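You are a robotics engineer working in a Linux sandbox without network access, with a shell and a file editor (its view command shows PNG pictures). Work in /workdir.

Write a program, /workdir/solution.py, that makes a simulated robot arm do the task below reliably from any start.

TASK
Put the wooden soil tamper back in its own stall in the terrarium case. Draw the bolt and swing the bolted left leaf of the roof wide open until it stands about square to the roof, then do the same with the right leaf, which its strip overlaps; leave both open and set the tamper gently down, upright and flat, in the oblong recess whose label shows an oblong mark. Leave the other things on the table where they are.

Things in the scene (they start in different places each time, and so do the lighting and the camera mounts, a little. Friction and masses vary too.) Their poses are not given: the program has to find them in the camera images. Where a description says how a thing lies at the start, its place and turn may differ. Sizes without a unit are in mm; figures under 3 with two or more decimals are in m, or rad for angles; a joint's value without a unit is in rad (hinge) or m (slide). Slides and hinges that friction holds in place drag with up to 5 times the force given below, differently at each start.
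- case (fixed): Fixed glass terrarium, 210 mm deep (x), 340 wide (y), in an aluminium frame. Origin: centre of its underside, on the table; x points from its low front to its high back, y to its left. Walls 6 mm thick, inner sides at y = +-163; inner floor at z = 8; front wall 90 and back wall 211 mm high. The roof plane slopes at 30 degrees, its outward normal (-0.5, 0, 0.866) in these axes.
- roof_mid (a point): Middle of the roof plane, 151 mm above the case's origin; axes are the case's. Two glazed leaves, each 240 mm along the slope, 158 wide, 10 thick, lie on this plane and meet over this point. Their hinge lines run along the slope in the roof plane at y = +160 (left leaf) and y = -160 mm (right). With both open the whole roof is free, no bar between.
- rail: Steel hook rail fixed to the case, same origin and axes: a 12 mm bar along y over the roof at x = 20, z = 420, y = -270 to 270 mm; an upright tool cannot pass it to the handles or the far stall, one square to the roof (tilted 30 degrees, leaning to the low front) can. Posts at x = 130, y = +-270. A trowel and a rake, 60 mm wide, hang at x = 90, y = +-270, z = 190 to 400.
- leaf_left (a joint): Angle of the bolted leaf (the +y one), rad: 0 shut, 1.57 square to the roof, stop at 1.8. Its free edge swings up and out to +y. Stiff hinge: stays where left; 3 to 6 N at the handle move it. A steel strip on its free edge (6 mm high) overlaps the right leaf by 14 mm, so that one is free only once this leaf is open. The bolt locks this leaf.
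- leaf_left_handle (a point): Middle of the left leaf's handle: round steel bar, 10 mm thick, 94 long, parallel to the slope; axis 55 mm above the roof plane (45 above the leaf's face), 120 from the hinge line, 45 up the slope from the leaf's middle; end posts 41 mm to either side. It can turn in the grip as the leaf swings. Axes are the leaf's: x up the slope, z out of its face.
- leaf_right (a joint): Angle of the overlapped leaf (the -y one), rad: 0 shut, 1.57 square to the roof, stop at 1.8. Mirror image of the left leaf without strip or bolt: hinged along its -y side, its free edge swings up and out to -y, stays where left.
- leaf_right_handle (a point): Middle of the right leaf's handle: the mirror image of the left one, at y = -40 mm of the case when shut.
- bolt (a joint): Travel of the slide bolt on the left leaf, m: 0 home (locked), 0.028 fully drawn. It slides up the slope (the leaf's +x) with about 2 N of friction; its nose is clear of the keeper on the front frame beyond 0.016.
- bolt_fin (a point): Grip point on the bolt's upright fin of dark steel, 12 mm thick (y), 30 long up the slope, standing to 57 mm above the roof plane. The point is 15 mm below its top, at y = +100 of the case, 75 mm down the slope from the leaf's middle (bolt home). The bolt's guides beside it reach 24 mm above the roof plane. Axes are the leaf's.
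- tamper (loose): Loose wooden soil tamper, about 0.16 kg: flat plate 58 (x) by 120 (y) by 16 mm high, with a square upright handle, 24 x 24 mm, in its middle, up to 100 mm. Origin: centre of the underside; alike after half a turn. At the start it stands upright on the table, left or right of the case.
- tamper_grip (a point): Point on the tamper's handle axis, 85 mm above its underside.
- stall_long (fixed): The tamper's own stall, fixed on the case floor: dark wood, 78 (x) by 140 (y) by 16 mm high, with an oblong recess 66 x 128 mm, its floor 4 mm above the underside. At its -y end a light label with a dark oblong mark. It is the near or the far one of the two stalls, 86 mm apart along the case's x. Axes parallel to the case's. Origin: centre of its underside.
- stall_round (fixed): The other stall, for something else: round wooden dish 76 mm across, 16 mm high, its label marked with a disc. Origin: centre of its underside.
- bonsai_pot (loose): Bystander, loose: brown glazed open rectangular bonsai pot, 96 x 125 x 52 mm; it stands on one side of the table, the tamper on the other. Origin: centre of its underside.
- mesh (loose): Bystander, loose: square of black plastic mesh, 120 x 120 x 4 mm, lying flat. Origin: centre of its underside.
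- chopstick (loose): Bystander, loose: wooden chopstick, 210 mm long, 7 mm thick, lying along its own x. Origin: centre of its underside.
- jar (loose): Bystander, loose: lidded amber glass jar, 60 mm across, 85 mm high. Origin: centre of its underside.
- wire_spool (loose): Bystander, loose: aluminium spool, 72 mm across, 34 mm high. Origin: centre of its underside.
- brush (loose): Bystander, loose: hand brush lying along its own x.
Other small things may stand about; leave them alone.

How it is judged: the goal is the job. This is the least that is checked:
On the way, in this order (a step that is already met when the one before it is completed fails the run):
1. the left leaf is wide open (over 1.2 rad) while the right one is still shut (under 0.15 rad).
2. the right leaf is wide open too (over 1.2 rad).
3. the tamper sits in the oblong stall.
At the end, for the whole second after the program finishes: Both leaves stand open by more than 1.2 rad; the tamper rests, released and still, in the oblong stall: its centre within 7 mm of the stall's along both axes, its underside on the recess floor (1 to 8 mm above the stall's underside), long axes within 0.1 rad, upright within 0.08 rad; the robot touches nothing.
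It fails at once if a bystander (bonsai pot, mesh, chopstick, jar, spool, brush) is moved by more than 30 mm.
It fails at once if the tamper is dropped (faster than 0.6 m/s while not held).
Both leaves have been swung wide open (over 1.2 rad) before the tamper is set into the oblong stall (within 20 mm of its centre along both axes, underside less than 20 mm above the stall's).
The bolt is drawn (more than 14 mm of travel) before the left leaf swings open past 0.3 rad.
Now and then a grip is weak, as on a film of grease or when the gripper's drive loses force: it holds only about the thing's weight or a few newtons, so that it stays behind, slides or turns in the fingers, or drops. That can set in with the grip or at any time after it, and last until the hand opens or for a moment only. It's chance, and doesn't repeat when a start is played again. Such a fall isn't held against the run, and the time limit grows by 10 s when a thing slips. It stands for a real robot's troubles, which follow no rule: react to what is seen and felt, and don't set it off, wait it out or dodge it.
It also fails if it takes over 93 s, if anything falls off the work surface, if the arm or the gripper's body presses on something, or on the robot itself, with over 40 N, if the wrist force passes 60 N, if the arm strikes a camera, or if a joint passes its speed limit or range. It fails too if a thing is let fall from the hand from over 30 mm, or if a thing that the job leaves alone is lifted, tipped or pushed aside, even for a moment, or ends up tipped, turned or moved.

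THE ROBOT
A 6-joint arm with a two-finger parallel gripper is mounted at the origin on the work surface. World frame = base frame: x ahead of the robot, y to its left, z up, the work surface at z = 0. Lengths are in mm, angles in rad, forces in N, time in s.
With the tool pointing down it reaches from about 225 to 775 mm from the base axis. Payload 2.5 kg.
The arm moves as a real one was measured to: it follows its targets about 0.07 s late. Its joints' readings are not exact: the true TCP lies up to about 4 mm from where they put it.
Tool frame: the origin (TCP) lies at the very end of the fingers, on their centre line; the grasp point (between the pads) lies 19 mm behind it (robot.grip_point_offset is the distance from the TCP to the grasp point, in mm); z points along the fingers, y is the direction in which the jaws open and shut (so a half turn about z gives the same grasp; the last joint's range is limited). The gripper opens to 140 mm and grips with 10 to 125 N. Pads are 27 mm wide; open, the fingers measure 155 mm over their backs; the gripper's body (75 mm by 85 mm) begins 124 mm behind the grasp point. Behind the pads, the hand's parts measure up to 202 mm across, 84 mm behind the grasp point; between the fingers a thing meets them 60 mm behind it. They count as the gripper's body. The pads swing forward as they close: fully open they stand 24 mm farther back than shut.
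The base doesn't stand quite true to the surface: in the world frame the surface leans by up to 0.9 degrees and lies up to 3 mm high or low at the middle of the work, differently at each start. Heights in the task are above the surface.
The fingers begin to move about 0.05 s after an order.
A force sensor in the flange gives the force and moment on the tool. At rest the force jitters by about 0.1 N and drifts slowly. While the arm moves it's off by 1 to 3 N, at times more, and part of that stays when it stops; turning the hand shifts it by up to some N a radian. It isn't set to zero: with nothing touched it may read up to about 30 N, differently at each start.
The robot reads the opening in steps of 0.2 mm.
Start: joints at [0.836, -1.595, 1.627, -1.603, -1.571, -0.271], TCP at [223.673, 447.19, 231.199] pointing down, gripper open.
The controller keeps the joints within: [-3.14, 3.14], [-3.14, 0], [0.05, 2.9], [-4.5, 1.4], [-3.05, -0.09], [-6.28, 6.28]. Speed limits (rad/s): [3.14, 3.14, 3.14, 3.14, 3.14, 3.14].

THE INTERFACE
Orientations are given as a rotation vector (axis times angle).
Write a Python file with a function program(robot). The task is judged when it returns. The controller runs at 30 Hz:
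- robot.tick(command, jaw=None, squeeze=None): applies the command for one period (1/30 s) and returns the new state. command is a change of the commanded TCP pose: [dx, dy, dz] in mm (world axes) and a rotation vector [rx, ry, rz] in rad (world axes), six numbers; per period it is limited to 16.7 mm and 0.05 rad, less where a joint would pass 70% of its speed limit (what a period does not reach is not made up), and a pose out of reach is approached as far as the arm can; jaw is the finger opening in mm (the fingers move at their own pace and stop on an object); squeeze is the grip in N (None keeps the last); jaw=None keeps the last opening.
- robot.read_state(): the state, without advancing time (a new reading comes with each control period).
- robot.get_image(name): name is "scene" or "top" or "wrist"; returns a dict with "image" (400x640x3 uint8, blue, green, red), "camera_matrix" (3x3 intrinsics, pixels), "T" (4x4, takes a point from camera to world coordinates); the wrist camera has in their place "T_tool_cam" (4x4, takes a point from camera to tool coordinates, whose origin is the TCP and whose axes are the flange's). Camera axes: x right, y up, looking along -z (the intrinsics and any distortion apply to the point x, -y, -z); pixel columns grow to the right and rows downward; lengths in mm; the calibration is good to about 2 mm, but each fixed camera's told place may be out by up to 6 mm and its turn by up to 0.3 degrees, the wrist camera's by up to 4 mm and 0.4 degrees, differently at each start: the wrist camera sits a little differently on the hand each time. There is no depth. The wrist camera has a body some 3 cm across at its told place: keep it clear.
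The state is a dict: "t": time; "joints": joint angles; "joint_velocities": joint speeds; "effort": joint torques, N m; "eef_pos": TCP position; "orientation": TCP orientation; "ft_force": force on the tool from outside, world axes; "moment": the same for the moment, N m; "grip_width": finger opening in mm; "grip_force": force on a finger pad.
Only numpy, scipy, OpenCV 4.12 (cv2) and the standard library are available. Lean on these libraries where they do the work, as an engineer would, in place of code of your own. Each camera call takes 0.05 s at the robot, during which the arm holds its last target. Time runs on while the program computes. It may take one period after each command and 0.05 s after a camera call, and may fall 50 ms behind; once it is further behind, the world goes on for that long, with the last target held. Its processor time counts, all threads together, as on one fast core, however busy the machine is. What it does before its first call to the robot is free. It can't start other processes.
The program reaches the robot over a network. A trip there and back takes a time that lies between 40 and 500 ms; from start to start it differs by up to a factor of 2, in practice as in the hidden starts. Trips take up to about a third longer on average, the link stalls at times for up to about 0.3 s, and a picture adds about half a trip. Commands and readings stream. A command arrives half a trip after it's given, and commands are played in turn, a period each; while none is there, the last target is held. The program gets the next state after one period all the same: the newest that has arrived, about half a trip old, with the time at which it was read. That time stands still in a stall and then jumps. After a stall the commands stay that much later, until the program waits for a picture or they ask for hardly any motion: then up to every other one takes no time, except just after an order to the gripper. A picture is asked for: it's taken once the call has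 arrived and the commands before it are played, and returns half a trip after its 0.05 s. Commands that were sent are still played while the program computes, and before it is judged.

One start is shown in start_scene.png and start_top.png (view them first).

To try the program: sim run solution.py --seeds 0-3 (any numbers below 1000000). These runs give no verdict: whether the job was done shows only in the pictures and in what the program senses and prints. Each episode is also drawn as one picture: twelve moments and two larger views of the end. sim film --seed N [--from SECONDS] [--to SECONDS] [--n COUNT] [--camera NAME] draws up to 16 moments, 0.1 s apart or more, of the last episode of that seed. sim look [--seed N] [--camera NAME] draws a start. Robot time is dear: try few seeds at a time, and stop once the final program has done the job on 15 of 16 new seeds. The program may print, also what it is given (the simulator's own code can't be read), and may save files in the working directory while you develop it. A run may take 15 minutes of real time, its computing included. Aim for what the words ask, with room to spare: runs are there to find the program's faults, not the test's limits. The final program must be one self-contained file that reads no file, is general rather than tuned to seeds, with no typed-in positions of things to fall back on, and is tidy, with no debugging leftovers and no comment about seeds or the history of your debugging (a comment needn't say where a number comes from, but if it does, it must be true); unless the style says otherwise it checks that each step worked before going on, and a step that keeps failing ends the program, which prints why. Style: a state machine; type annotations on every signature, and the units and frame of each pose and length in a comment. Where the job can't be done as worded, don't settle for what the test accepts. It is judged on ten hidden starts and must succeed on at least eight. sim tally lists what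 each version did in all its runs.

View /workdir/start_scene.png

View /workdir/start_top.png

```bash
cd /workdir; ls -la; sim --help; sim run --help; sim look --help; sim film --help; nproc; python3 -V; python3 -c "import scipy, numpy; print(scipy.__version__, numpy.__version__)"; python3 -c "import matplotlib"
```

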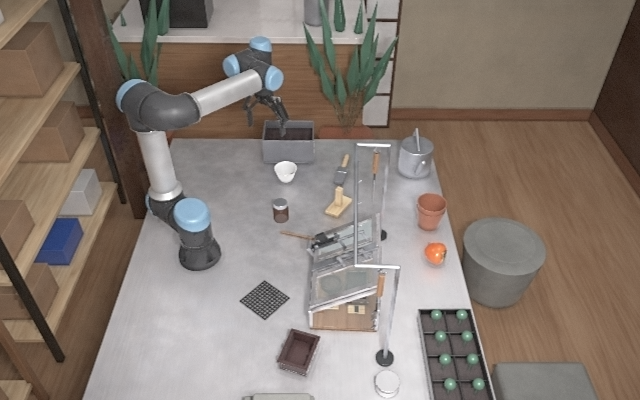

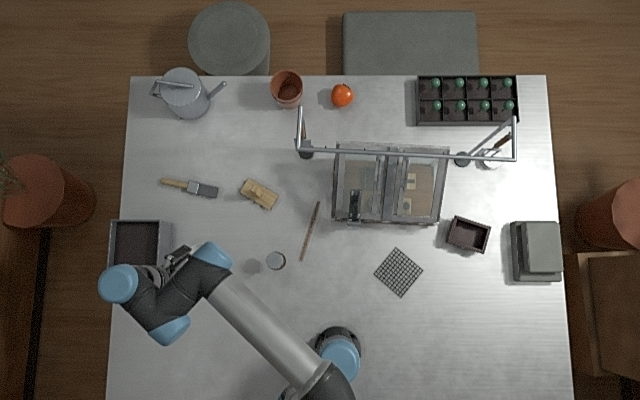

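```text
total 716
drwxr-xr-x  3 agent agent   4096 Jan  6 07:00 .
drwxr-xr-x 23 root  root    4096 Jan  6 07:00 ..
drwxr-xr-x  2 agent agent   4096 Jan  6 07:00 pics
-rw-r--r--  1 agent agent 345123 Jan  1  1970 start_scene.png
-rw-r--r--  1 agent agent 368709 Jan  1  1970 start_top.png
usage: sim [-h] {run,look,film,tally} ...

positional arguments:
  {run,look,film,tally}

options:
  -h, --help            show this help message and exit
usage: sim run [-h] [--seeds SEEDS] [--film] program

positional arguments:
  program

options:
  -h, --help     show this help message and exit
  --seeds SEEDS
  --film
usage: sim look [-h] [--seed SEED] [--camera CAMERA]

options:
  -h, --help       show this help message and exit
  --seed SEED
  --camera CAMERA
usage: sim film [-h] [--seed SEED] [--from START] [--to STOP] [--n N]
                [--camera CAMERA]

options:
  -h, --help       show this help message and exit
  --seed SEED
  --from START
  --to STOP
  --n N
  --camera CAMERA
4
Python 3.13.15
1.16.1 2.3.5
Traceback (most recent call last):
  File "<string>", line 1, in <module>
    import matplotlib
ModuleNotFoundError: No module named 'matplotlib'
```

```bash
cd /workdir; for s in 1 2 3 4 5 6; do sim look --seed $s --camera top; done; sim look --seed 1 --camera wrist; sim look --seed 1; ls pics; sim tally
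```

```text
picture: /workdir/pics/look_1.png
picture: /workdir/pics/look_2.png
picture: /workdir/pics/look_3.png
picture: /workdir/pics/look_4.png
picture: /workdir/pics/look_5.png
picture: /workdir/pics/look_6.png
picture: /workdir/pics/look_7.png
picture: /workdir/pics/look_8.png
look_1.png
look_2.png
look_3.png
look_4.png
look_5.png
look_6.png
look_7.png
look_8.png
no runs yet
```

```bash
cd /workdir; cat > mont.py <<'E'
import sys,cv2,numpy as np
out=sys.argv[1]; cols=int(sys.argv[2]); ims=[cv2.imread(f) for f in sys.argv[3:]]
h,w=ims[0].shape[:2]; ims=[cv2.resize(i,(w,h)) for i in ims]
while len(ims)%cols: ims.append(ims[0]*0)
cv2.imwrite(out,np.vstack([np.hstack(ims[i:i+cols]) for i in range(0,len(ims),cols)]))
print(h,w)
E
python3 mont.py m.png 2 pics/look_?.png
```

View /workdir/m.png

```text
400 640
```

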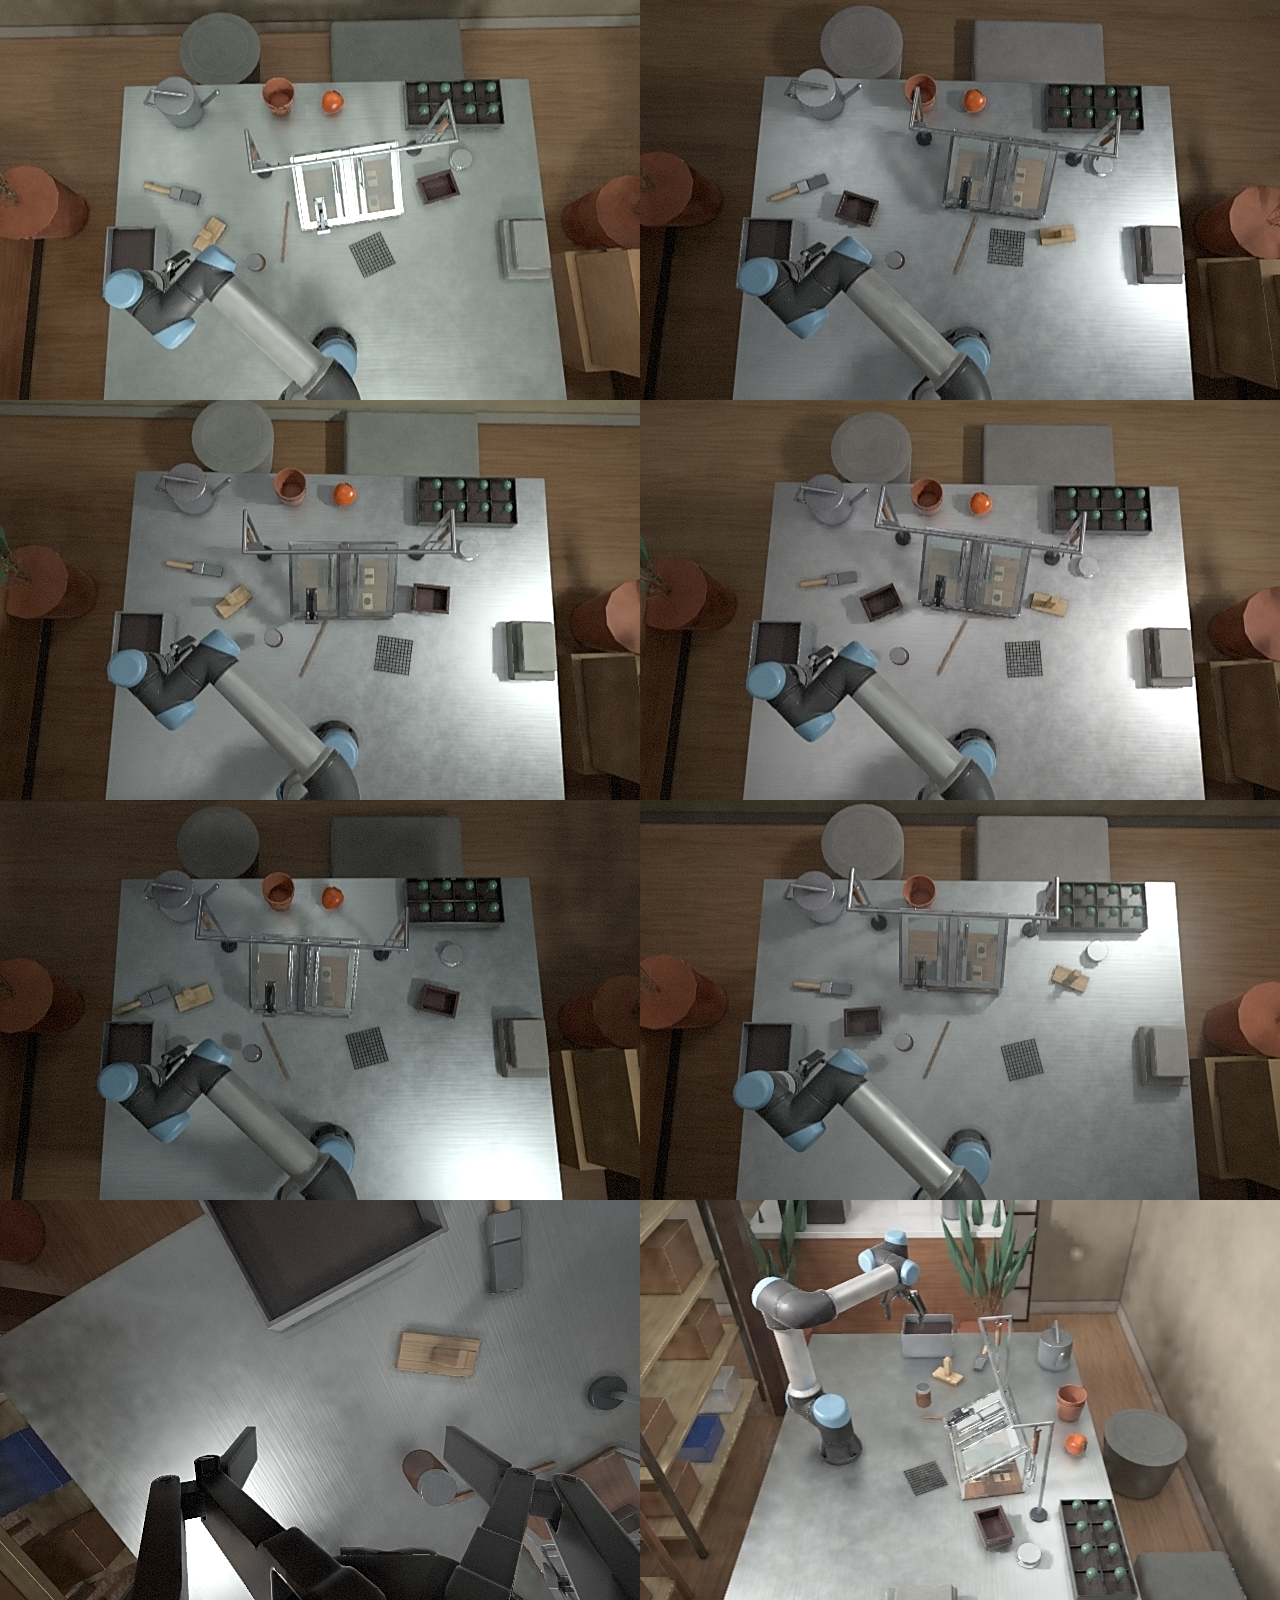

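```bash
cd /workdir; mkdir -p d; cat > probe.py <<'E'
import numpy as np, pickle, time, cv2
def program(robot):
    np.set_printoptions(precision=4,suppress=True,linewidth=150)
    s=robot.read_state(); print(s); print([a for a in dir(robot) if a[0]!='_'], robot.grip_point_offset)
    D={}
    for n in ['top','scene','wrist']:
        im=robot.get_image(n); D[n]=im
        print(n,{k:v for k,v in im.items() if k!='image'}, robot.read_state()['t'])
    D['s']=s
    pickle.dump(D,open('d/probe_%d.pk'%int(time.time()*1000),'wb'))
    for i in range(30):
        s=robot.tick([0,0,3 if i<10 else 0,0,0,0],jaw=40)
        print(round(s['t'],3),s['eef_pos'],s['grip_width'],s['ft_force'])
E
sim run probe.py --seeds 0
```

```text
seed 0: ran (2.71 s)
  peaks (forces smoothed over 0.04 s; joint_speed as a share of its limit): {'wrist_N': 1.37, 'joint_speed': 0.08}
  printed:
    {'t': 0.0, 'joints': array([ 0.8357, -1.5945,  1.6272, -1.6035, -1.5708, -0.2713]), 'joint_velocities': array([ 0.0002, -0.0003, -0.001 , -0.0003, -0.0009, -0.0001]), 'effort': array([ -0.0231, -22.9921, -23.6794,  -2.6444,  -0.0261,   0.0091]), 'eef_pos': array([223.6737, 447.185 , 231.193 ]), 'orientation': array([ 2.6725,  1.6514, -0.    ]), 'ft_force': array([ 2.548 ,  4.519 , -7.5452]), 'moment': array([ 0.1061, -0.1404, -0.0475]), 'grip_force': 0.0, 'grip_width': 139.93800000000002}
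    ['IKError', 'get_image', 'grip_point_offset', 'read_state', 'tick'] 18.8
    top {'camera_matrix': array([[440.0712,   0.    , 314.5058],
           [  0.    , 440.0712, 198.8679],
           [  0.    ,   0.    ,   1.    ]]), 'T': array([[  -0.0073,    0.9836,   -0.1804,  232.4799],
           [  -0.9999,   -0.0085,   -0.0058,   37.9996],
           [  -0.0072,    0.1804,    0.9836, 1498.0443],
           [   0.    ,    0.    ,    0.    ,    1.    ]])} 0.1
    scene {'camera_matrix': array([[547.9276,   0.    , 328.107 ],
           [  0.    , 547.9276, 207.6457],
           [  0.    ,   0.    ,   1.    ]]), 'T': array([[    0.9995,     0.0233,    -0.021 ,   425.9709],
           [   -0.0313,     0.6802,    -0.7323, -1383.6899],
           [   -0.0028,     0.7326,     0.6806,  1487.3959],
           [    0.    ,     0.    ,     0.    ,     1.    ]])} 0.225
    wrist {'camera_matrix': array([[282.3692,   0.    , 321.4342],
           [  0.    , 282.3692, 201.5268],
           [  0.    ,   0.    ,   1.    ]]), 'T_tool_cam': array([[  -0.0002,    0.9731,    0.2305,   76.2509],
           [   1.    ,    0.0002,    0.0002,  -25.3842],
           [   0.0001,    0.2305,   -0.9731, -225.7917],
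           [   0.    ,    0.    ,    0.    ,    1.    ]])} 0.35
    0.383 [223.6743 447.1881 231.1989] 139.93800000000002 [ 2.6567  4.3763 -7.692 ]
    0.425 [223.668  447.1848 231.1965] 139.93800000000002 [ 2.5151  4.6254 -7.5497]
    0.45 [223.5869 447.0976 231.4204] 139.93800000000002 [ 2.7986  4.4999 -8.8712]
    0.483 [223.5052 447.0048 232.7601] 135.95399999999998 [ 2.7517  4.27   -9.9959]
    0.517 [223.5076 447.016  235.1409] 127.98599999999999 [ 2.7439  4.5596 -9.3525]
    0.55 [223.5737 447.0768 238.0252] 119.686 [ 2.2784  4.5538 -9.1524]
    0.583 [223.624  447.1448 241.0664] 111.386 [ 1.4676  5.0728 -9.1868]
    0.608 [223.6526 447.1617 243.3416] 105.244 [ 2.3784  4.7816 -7.9742]
    0.65 [223.6718 447.1915 247.1343] 94.786 [ 2.3823  5.2342 -7.7764]
    0.675 [223.6674 447.1928 249.4006] 88.478 [ 1.6643  4.9718 -7.9306]
    0.717 [223.6799 447.2005 253.1591] 78.02 [ 2.0199  4.63   -8.3897]
    0.717 [223.6799 447.2005 253.1591] 78.02 [ 2.0199  4.63   -8.3897]
    0.783 [223.7427 447.2551 258.9427] 61.419999999999995 [ 1.5376  5.2358 -6.4452]
    0.825 [223.851  447.3872 260.8512] 50.962 [ 2.1524  4.7478 -6.709 ]
    0.858 [223.8203 447.3557 261.293 ] 42.662 [ 2.6002  4.1973 -7.1598]
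    0.892 [223.7603 447.2894 261.3307] 40.338 [ 2.6775  4.5367 -7.5448]
    0.925 [223.715  447.2392 261.2838] 40.006 [ 2.5732  4.774  -7.9656]
    0.95 [223.7112 447.235  261.2651] 40.006 [ 2.5032  4.261  -7.6018]
    0.992 [223.6861 447.2074 261.2264] 40.006 [ 2.7163  4.8097 -7.6871]
    1.025 [223.6786 447.199  261.217 ] 40.006 [ 3.2417  4.9158 -8.1209]
    1.05 [223.6711 447.1907 261.2076] 40.006 [ 2.4744  4.4494 -7.8701]
    1.092 [223.6746 447.186  261.1959] 40.006 [ 2.7821  4.9975 -7.6262]
    1.125 [223.6688 447.1857 261.1947] 40.006 [ 2.491  4.647 -7.752]
    1.158 [223.6757 447.1811 261.189 ] 40.006 [ 2.6016  4.3808 -7.9009]
    1.183 [223.6803 447.1862 261.2018] 40.006 [ 2.804   4.4932 -7.8403]
    1.225 [223.6754 447.1832 261.1959] 40.006 [ 2.8084  4.5487 -7.4521]
    1.25 [223.6702 447.1897 261.1855] 40.006 [ 2.5809  4.7372 -7.913 ]
    1.283 [223.672  447.1918 261.1971] 40.006 [ 2.9004  4.5784 -7.7565]
    1.325 [223.6701 447.1896 261.1902] 40.006 [ 2.7051  4.6189 -7.8274]
    1.358 [223.6719 447.1916 261.2018] 40.006 [ 2.5771  4.5724 -7.8553]
seed 0 drawn, picture: /workdir/pics/film_1_0.png
1 run
```

```bash
cd /workdir; cat > kin.py <<'E'
import numpy as np
from scipy.spatial.transform import Rotation as Ro
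from scipy.optimize import least_squares
np.set_printoptions(precision=3,suppress=True,linewidth=150)
d=[162.5,0,0,133.3,99.7,99.6];a=[0,-425,-392.2,0,0,0];al=[np.pi/2,0,0,np.pi/2,-np.pi/2,0]
def frames(q):
    T=np.diag([-1.,-1,1,1]);o=[T]
    for i in range(6):
        c,s=np.cos(q[i]),np.sin(q[i]);ca,sa=np.cos(al[i]),np.sin(al[i])
        T=T@np.array([[c,-s*ca,s*sa,a[i]*c],[s,c*ca,-c*sa,a[i]*s],[0,sa,ca,d[i]],[0,0,0,1]]);o.append(T)
    return o
if __name__=='__main__':
    F=frames([0.8357,-1.5945,1.6272,-1.6035,-1.5708,-0.2713]);print(F[-1])
    T=np.eye(4);T[:3,:3]=Ro.from_rotvec([2.6725,1.6514,0]).as_matrix();T[:3,3]=[223.6737,447.185,231.193]
    print(T);print(np.linalg.inv(F[-1])@T)
E
python3 kin.py
python3 - <<'E'
import cv2,numpy as np
o=[]
for f,(x,y) in [('start_top.png',(280,100)),('pics/look_1.png',(230,100)),('pics/look_3.png',(230,100)),('pics/look_5.png',(190,90))]:
    o.append(cv2.resize(cv2.imread(f)[y:y+150,x:x+240],None,fx=3.5,fy=3.5,interpolation=cv2.INTER_CUBIC))
cv2.imwrite('m.png',np.vstack([np.hstack(o[:2]),np.hstack(o[2:])]))
E
```

View /workdir/m.png

```text
[[  0.894  -0.447   0.    224.124]
 [ -0.447  -0.894   0.    446.646]
 [  0.     -0.     -1.    474.958]
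 [  0.      0.      0.      1.   ]]
[[  0.447   0.894   0.    223.674]
 [  0.894  -0.447  -0.    447.185]
 [ -0.      0.     -1.    231.193]
 [  0.      0.      0.      1.   ]]
[[  0.      1.      0.     -0.645]
 [ -1.      0.      0.     -0.28 ]
 [  0.     -0.      1.    243.765]
 [  0.      0.      0.      1.   ]]
```

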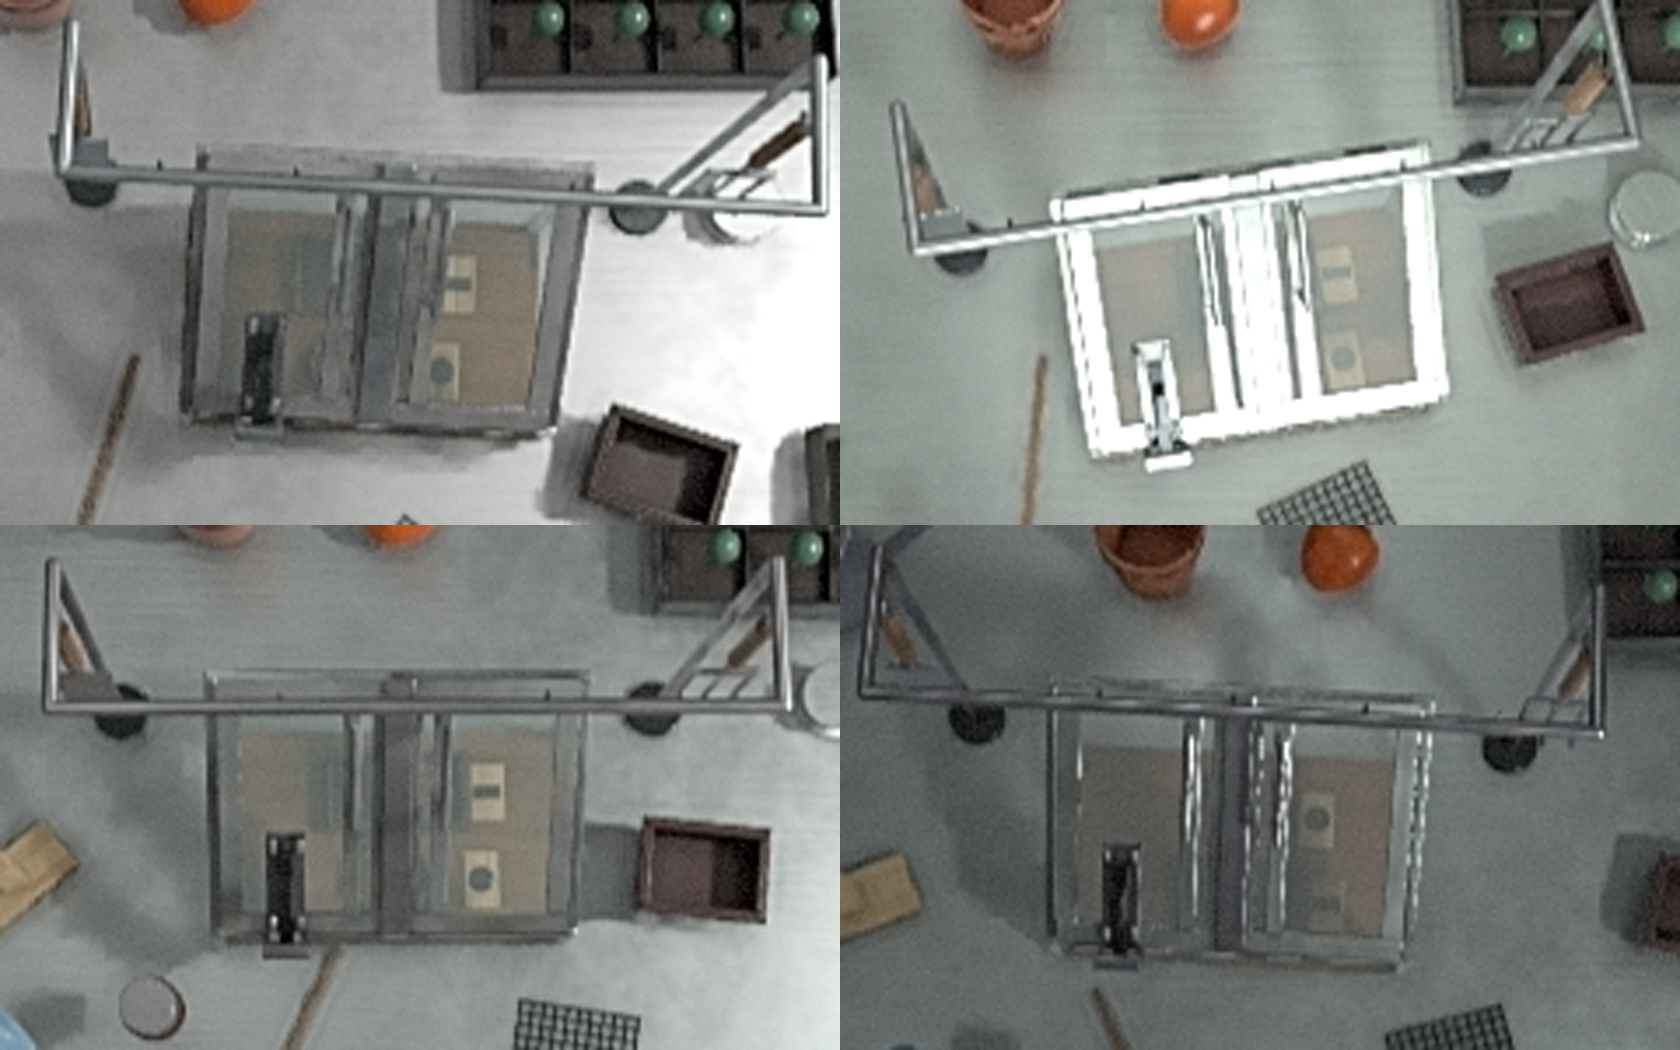

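```bash
cd /workdir; cat > base.py <<'E'
import numpy as np, cv2, pickle, time, glob
from scipy.spatial.transform import Rotation as Ro
from scipy.optimize import least_squares
np.set_printoptions(precision=3,suppress=True,linewidth=170)
def pose(p=(0,0,0),r=(0,0,0)):
    T=np.eye(4);T[:3,:3]=Ro.from_rotvec(r).as_matrix();T[:3,3]=p;return T
def ap(T,P): return np.asarray(P,float)@T[:3,:3].T+T[:3,3]
def proj(v,P):
    c=ap(np.linalg.inv(v['T']),P);K=v['camera_matrix']
    return np.stack([K[0,2]+K[0,0]*c[...,0]/-c[...,2],K[1,2]+K[1,1]*c[...,1]/c[...,2]],-1)
def back(v,uv,z,F=np.eye(4)):
    K=v['camera_matrix'];T=np.linalg.inv(F)@v['T'];d=T[:3,:3]@np.array([(uv[0]-K[0,2])/K[0,0],-(uv[1]-K[1,2])/K[1,1],-1]);return T[:3,3]+d*(z-T[2,3])/d[2]
ROOF=pose((0,0,151),(0,-np.pi/6,0))
def coarse_model():
    S=[[(20,-270,420),(20,270,420)]]
    for s in (1,-1):
        S+=[[(20,270*s,420),(130,270*s,420)],[(130,270*s,420),(130,270*s,20)]]
        S+=[ap(ROOF,[(-120,168*s,5),(120,168*s,5)]),ap(ROOF,[(120*s,-168,5),(120*s,168,5)]),ap(ROOF,[(-120,14*s,14),(120,14*s,14)])]
    return np.array(S,float)
def samples(S,step):
    P=[];D=[]
    for a,b in S:
        n=max(2,int(np.linalg.norm(b-a)/step));t=(np.arange(n)+.5)/n
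        P.append(a+t[:,None]*(b-a));D.append(np.tile((b-a)/np.linalg.norm(b-a),(n,1)))
    return np.vstack(P),np.vstack(D)
def tensor(img,sig):
    g=np.log(cv2.cvtColor(img,cv2.COLOR_BGR2GRAY).astype(np.float32)+20)
    gx=cv2.Sobel(g,-1,1,0)/8;gy=cv2.Sobel(g,-1,0,1)/8
    m=gx*gx+gy*gy+0.03**2
    return cv2.GaussianBlur(np.dstack([(gx*gx-gy*gy)/m,2*gx*gy/m]),(0,0),sig)
def score(v,F,P,D,c):
    cs,sn=np.cos(c[:,2:3]),np.sin(c[:,2:3])
    def W(P): return np.stack([c[:,:1]+cs*P[:,0]-sn*P[:,1],c[:,1:2]+sn*P[:,0]+cs*P[:,1],np.broadcast_to(P[:,2],(len(c),len(P)))],-1)
    a=proj(v,W(P));t=proj(v,W(P+D))-a;t/=np.linalg.norm(t,axis=-1,keepdims=True)
    f=cv2.remap(F,a.astype(np.float32),None,cv2.INTER_LINEAR)
    return -(f[...,0]*(t[...,0]**2-t[...,1]**2)+f[...,1]*2*t[...,0]*t[...,1]).mean(1)
def grid(*ax): return np.stack(np.meshgrid(*ax,indexing='ij'),-1).reshape(-1,len(ax))
def coarse(v):
    P,D=samples(coarse_model(),40)
    c=grid(np.arange(400,760,12),np.arange(-240,241,12),np.arange(-.45,.46,.045))
    s=score(v,tensor(v['image'],2),P,D,c)
    top=c[np.argsort(-s)[:12]]
    P,D=samples(coarse_model(),15)
    c=(top[:,None]+grid(np.arange(-9,10,3),np.arange(-9,10,3),np.arange(-.03,.031,.01))).reshape(-1,3)
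    s=score(v,tensor(v['image'],1),P,D,c)
    return c[np.argmax(s)],s.max()
def draw(v,S,T,k=1,col=(0,255,0),im=None):
    if im is None: im=cv2.resize(v['image'],None,fx=k,fy=k,interpolation=cv2.INTER_CUBIC)
    for a,b in ((proj(v,ap(T,S))+.5)*k-.5)*16: cv2.line(im,tuple(a.astype(int)),tuple(b.astype(int)),col,1,cv2.LINE_AA,4)
    return im
E
cat > t1.py <<'E'
from base import *
D=pickle.load(open(sorted(glob.glob('d/probe*'))[0],'rb'));o=[]
for f in [None]+['pics/look_%d.png'%i for i in range(1,7)]:
    v=dict(D['top'])
    if f: v['image']=cv2.imread(f)
    t=time.time();c,s=coarse(v);print(c,s,time.time()-t)
    o.append(draw(v,coarse_model(),pose((*c[:2],0),(0,0,c[2])),2)[100:550,300:1100])
o.append(draw(D['scene'],coarse_model(),pose((*coarse(D['top'])[0][:2],0),(0,0,coarse(D['top'])[0][2])),2)[250:700,300:1100])
cv2.imwrite('m.png',np.vstack([np.hstack(o[i:i+2]) for i in range(0,8,2)]))
E
python3 t1.py
```

View /workdir/m.png

```text
[586.     66.     -0.165] 0.5072439127567506 7.313452482223511
[520.    -60.      0.145] 0.45533860202345977 1.0434648990631104
[559.    -93.     -0.135] 0.39273919914019606 3.2706828117370605
[532.    -42.     -0.015] 0.467412367684201 0.7929375171661377
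[562.   -12.    -0.15] 0.4469666993733867 1.4914064407348633
[556.    81.    -0.08] 0.45344915983973955 0.7451858520507812
[631.    54.    -0.06] 0.5422321126815554 0.7396566867828369
```

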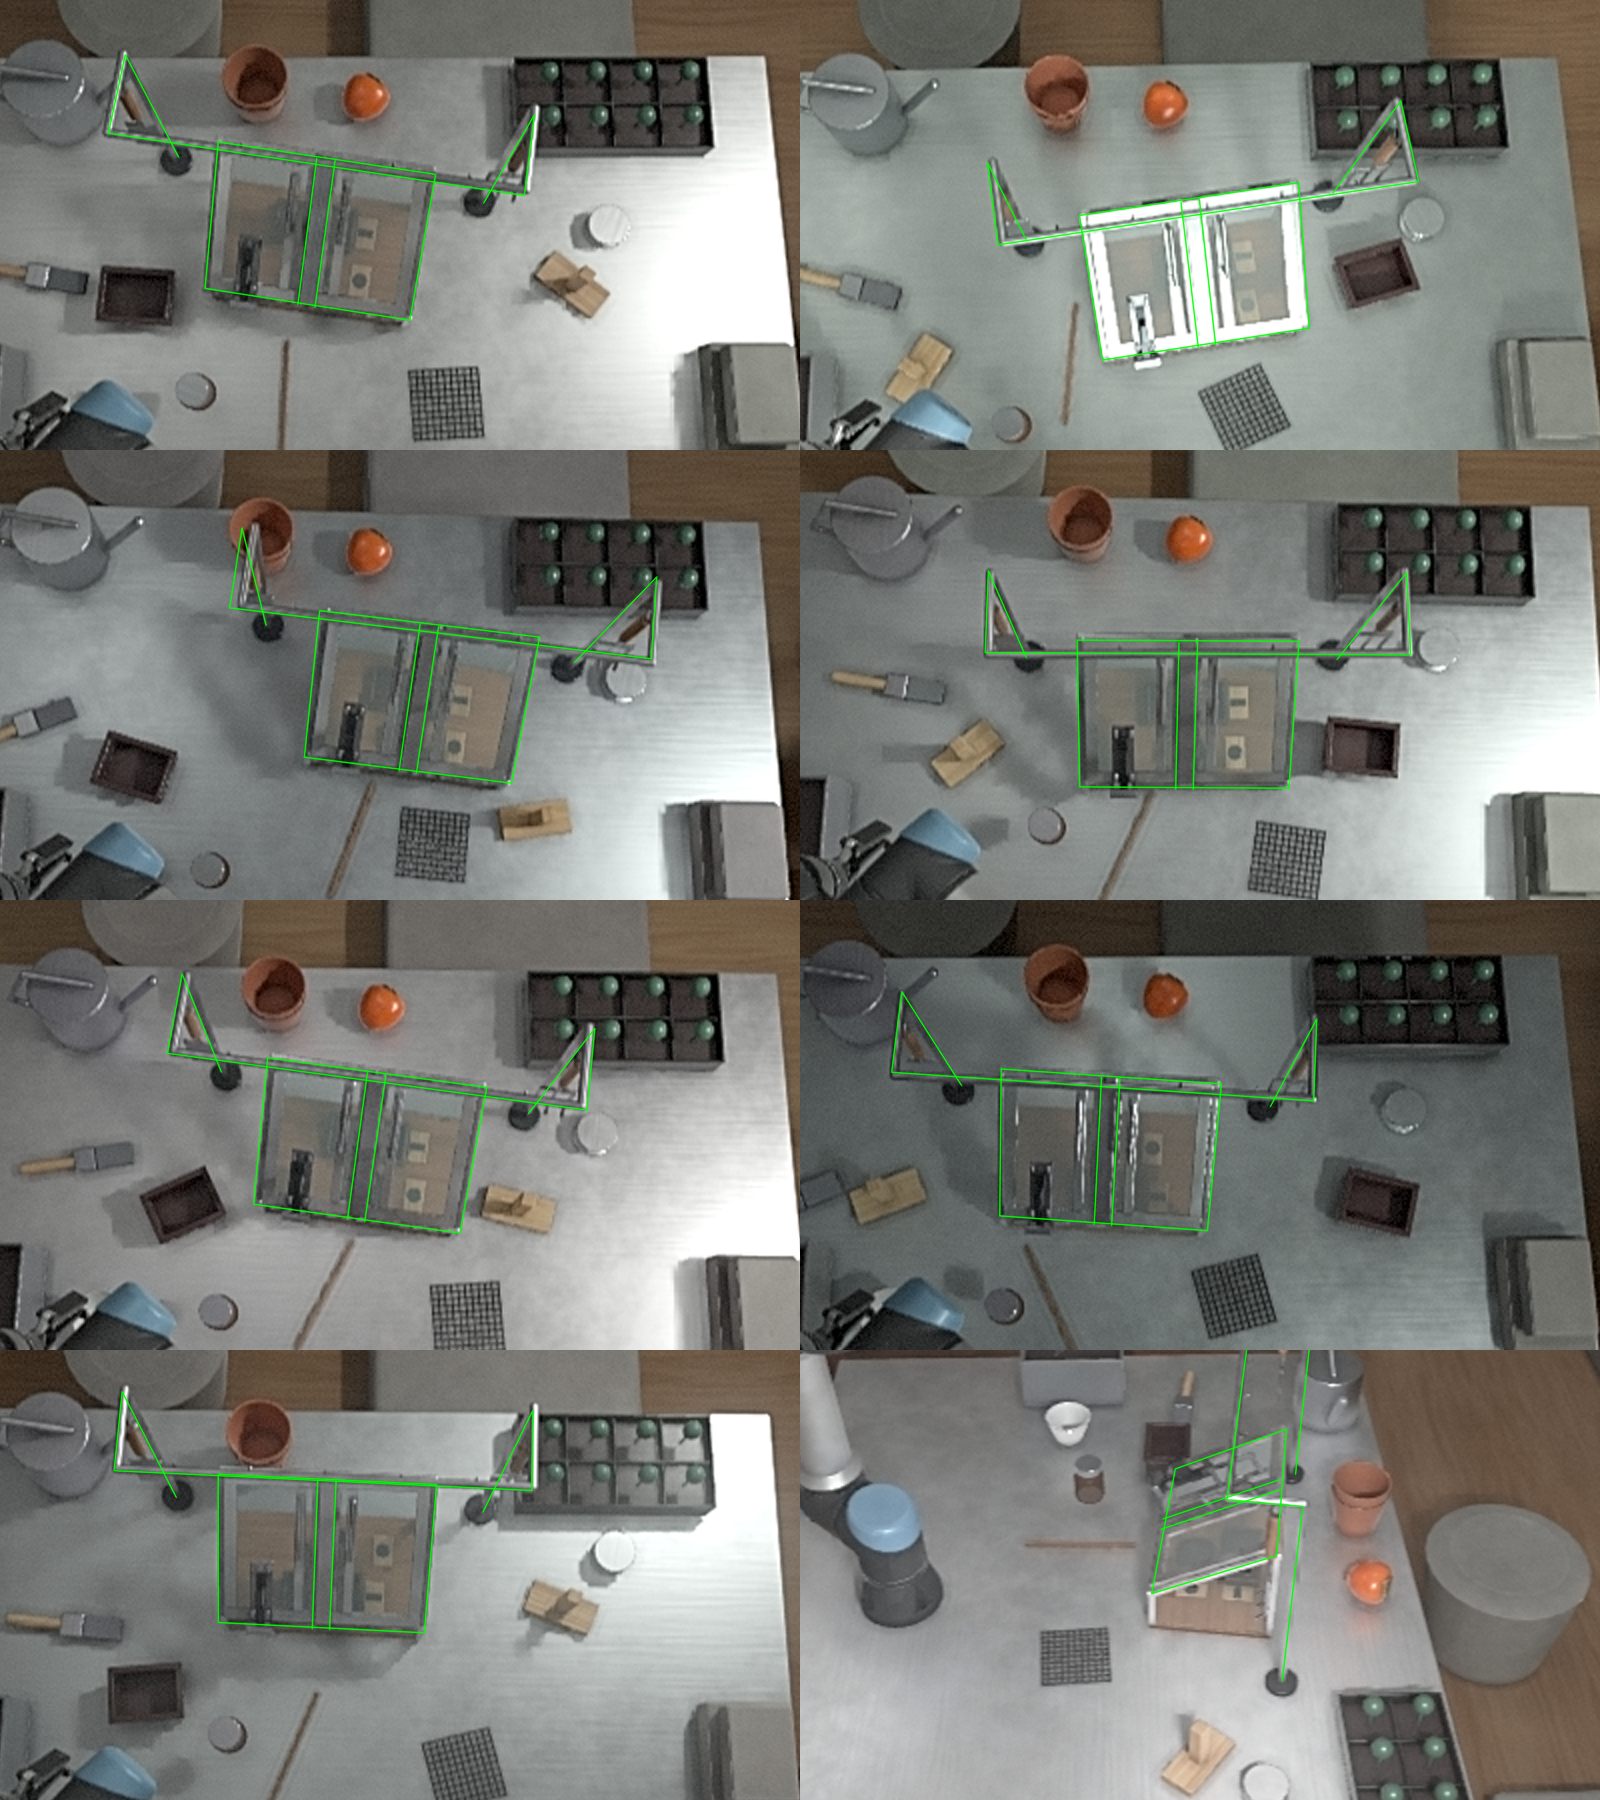

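```bash
cd /workdir; cat > p2.py <<'E'
class Arm:
    def __init__(s,r):
        s.r=r;s.s=r.read_state();s.T=s.meas()
    def meas(s): return pose(s.s['eef_pos'],s.s['orientation'])
    def step(s,T,**k):
        s.s=s.r.tick([*(T[:3,3]-s.T[:3,3]),*Ro.from_matrix(T[:3,:3]@s.T[:3,:3].T).as_rotvec()],**k);s.T=T.copy()
    def move(s,T,v=350,w=1.2,**k):
        A=s.T.copy();dp=T[:3,3]-A[:3,3];dr=Ro.from_matrix(T[:3,:3]@A[:3,:3].T).as_rotvec()
        n=int(30*max(.4,1.57*np.linalg.norm(dp)/v,1.57*np.linalg.norm(dr)/w))
        for i in range(1,n+1):
            f=.5-.5*np.cos(np.pi*i/n);M=pose(A[:3,3]+f*dp,f*dr);M[:3,:3]=M[:3,:3]@A[:3,:3];s.step(M,**k)
    def wait(s,n,**k):
        for i in range(n): s.step(s.T,**k)
    def look(s):
        s.wait(8);v=dict(s.r.get_image('wrist'));s.wait(2);v['tool']=s.meas();v['T']=v['tool']@v['T_tool_cam'];v['s']=s.s
        print(s.s['t'],s.s['joints'],s.s['eef_pos']-s.T[:3,3],s.s['ft_force']);return v
DOWN=pose(r=(0,np.pi,0))
def program(robot):
    D={n:robot.get_image(n) for n in ['top','scene']};print(robot.read_state()['t'])
    c,sc=coarse(D['top']);C=pose((*c[:2],0),(0,0,c[2]));D['C']=C;print(c,sc)
    a=Arm(robot);W=D['w']=[a.look()]
    a.move(pose((0,0,100))@a.T)
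    a.move(C@ROOF@pose((-40,30,190))@DOWN@pose(r=(0,0,1.2)));W.append(a.look())
    a.move(C@ROOF@pose((-20,0,150))@DOWN);W.append(a.look())
    a.move(C@ROOF@pose((-60,100,85))@DOWN,jaw=50);W.append(a.look())
    a.move(C@ROOF@pose((35,-40,90))@DOWN,jaw=140);W.append(a.look())
    a.move(C@pose((-10,0,240),(0,-.35,0))@DOWN);W.append(a.look())
    pickle.dump(D,open('d/p2_%d.pk'%int(time.time()*1000),'wb'))
E
cat base.py p2.py > probe.py; sim run probe.py --seeds 0-2; python3 - <<'E'
from base import *
o=[]
for f in sorted(glob.glob('d/p2*')):
    D=pickle.load(open(f,'rb'));o.append(np.vstack([v['image'] for v in D['w'][1:]]))
cv2.imwrite('m.png',np.hstack(o))
E
```

View /workdir/m.png

```text
seed 0: ran (10.19 s, 0.37 s of it while the program computed)
  peaks (forces smoothed over 0.04 s; joint_speed as a share of its limit): {'wrist_N': 2.98, 'joint_speed': 0.43}
  printed:
    0.225
    [586.     66.     -0.165] 0.5072439127567506
    1.0417 [ 0.836 -1.595  1.627 -1.604 -1.571 -0.271] [ 0.002 -0.006 -0.006] [ 2.425  4.438 -7.192]
    3.7583 [ 0.038 -2.009  2.019 -2.095 -1.672 -1.766] [-0.002 -0.013 -0.007] [ -2.742   3.894 -10.26 ]
    5.7833 [-0.077 -1.959  2.055 -2.189 -1.615 -3.065] [-0.001 -0.009 -0.014] [ -6.334  -4.909 -11.512]
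    6.775 [ 0.207 -1.762  2.114 -2.416 -1.754 -2.815] [-0.002 -0.008 -0.02 ] [ -6.331  -5.251 -11.276]
    7.975 [-0.198 -1.792  2.007 -2.309 -1.554 -3.171] [ 0.002 -0.01  -0.001] [ -6.089  -4.418 -11.98 ]
    8.8333 [-0.103 -1.649  1.797 -2.069 -1.592 -3.084] [-0.002 -0.006 -0.026] [ -6.842  -5.082 -10.27 ]
seed 1: ran (10.7 s, 0.42 s of it while the program computed)
  peaks (forces smoothed over 0.04 s; joint_speed as a share of its limit): {'wrist_N': 3.04, 'joint_speed': 0.67}
  printed:
    0.2167
    [520.    -45.      0.115] 0.4595150679109942
    1.1 [ 0.836 -1.595  1.627 -1.604 -1.571 -0.271] [ 0.003 -0.003 -0.   ] [ 0.417 -4.69  -1.877]
    4.2833 [-0.872 -2.346  2.098 -1.631 -1.141 -2.86 ] [ 0.005 -0.005 -0.009] [-0.093  0.483  0.095]
    6.3083 [-0.808 -2.208  2.128 -1.827 -1.161 -3.994] [ 0.008  0.006 -0.005] [-3.576  5.438 -0.761]
    7.3 [-0.481 -2.275  2.371 -2.112 -1.286 -3.673] [ 0.009 -0.004 -0.004] [-2.979  4.899 -1.282]
    8.5 [-0.69  -1.937  2.072 -2.087 -1.202 -3.875] [ 0.01  -0.01   0.005] [-2.718  5.705 -1.03 ]
    9.3583 [-0.495 -1.837  1.936 -1.961 -1.373 -3.722] [ 0.015  0.013 -0.003] [-2.238  4.853 -1.525]
seed 2: ran (11.71 s, 0.81 s of it while the program computed)
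  peaks (forces smoothed over 0.04 s; joint_speed as a share of its limit): {'wrist_N': 2.96, 'joint_speed': 0.51}
  printed:
    0.3667
    [565.   -93.    -0.11] 0.4381404555194626
    1.6667 [ 0.836 -1.594  1.627 -1.603 -1.571 -0.271] [-0.003  0.003 -0.006] [-0.306 -1.709 -6.589]
    5.1167 [-0.63  -2.185  2.087 -1.938 -1.32  -2.402] [0.005 0.003 0.006] [-0.669 -0.2   -5.495]
    7.1917 [-0.657 -2.069  2.099 -2.059 -1.308 -3.627] [ 0.004 -0.007  0.007] [-1.615  1.363 -6.533]
    8.2167 [-0.328 -2.013  2.281 -2.352 -1.462 -3.331] [ 0.006  0.019 -0.007] [-2.148  0.855 -6.45 ]
    9.45 [-0.64  -1.824  2.016 -2.225 -1.315 -3.611] [ 0.004 -0.004  0.008] [-2.609  1.756 -7.324]
    10.3417 [-0.484 -1.71   1.845 -2.034 -1.445 -3.495] [0.02  0.027 0.001] [-2.225  0.81  -6.518]
seed 0 drawn, picture: /workdir/pics/film_4_0.png
seed 1 drawn, picture: /workdir/pics/film_4_1.png
seed 2 drawn, picture: /workdir/pics/film_4_2.png
3 run
```

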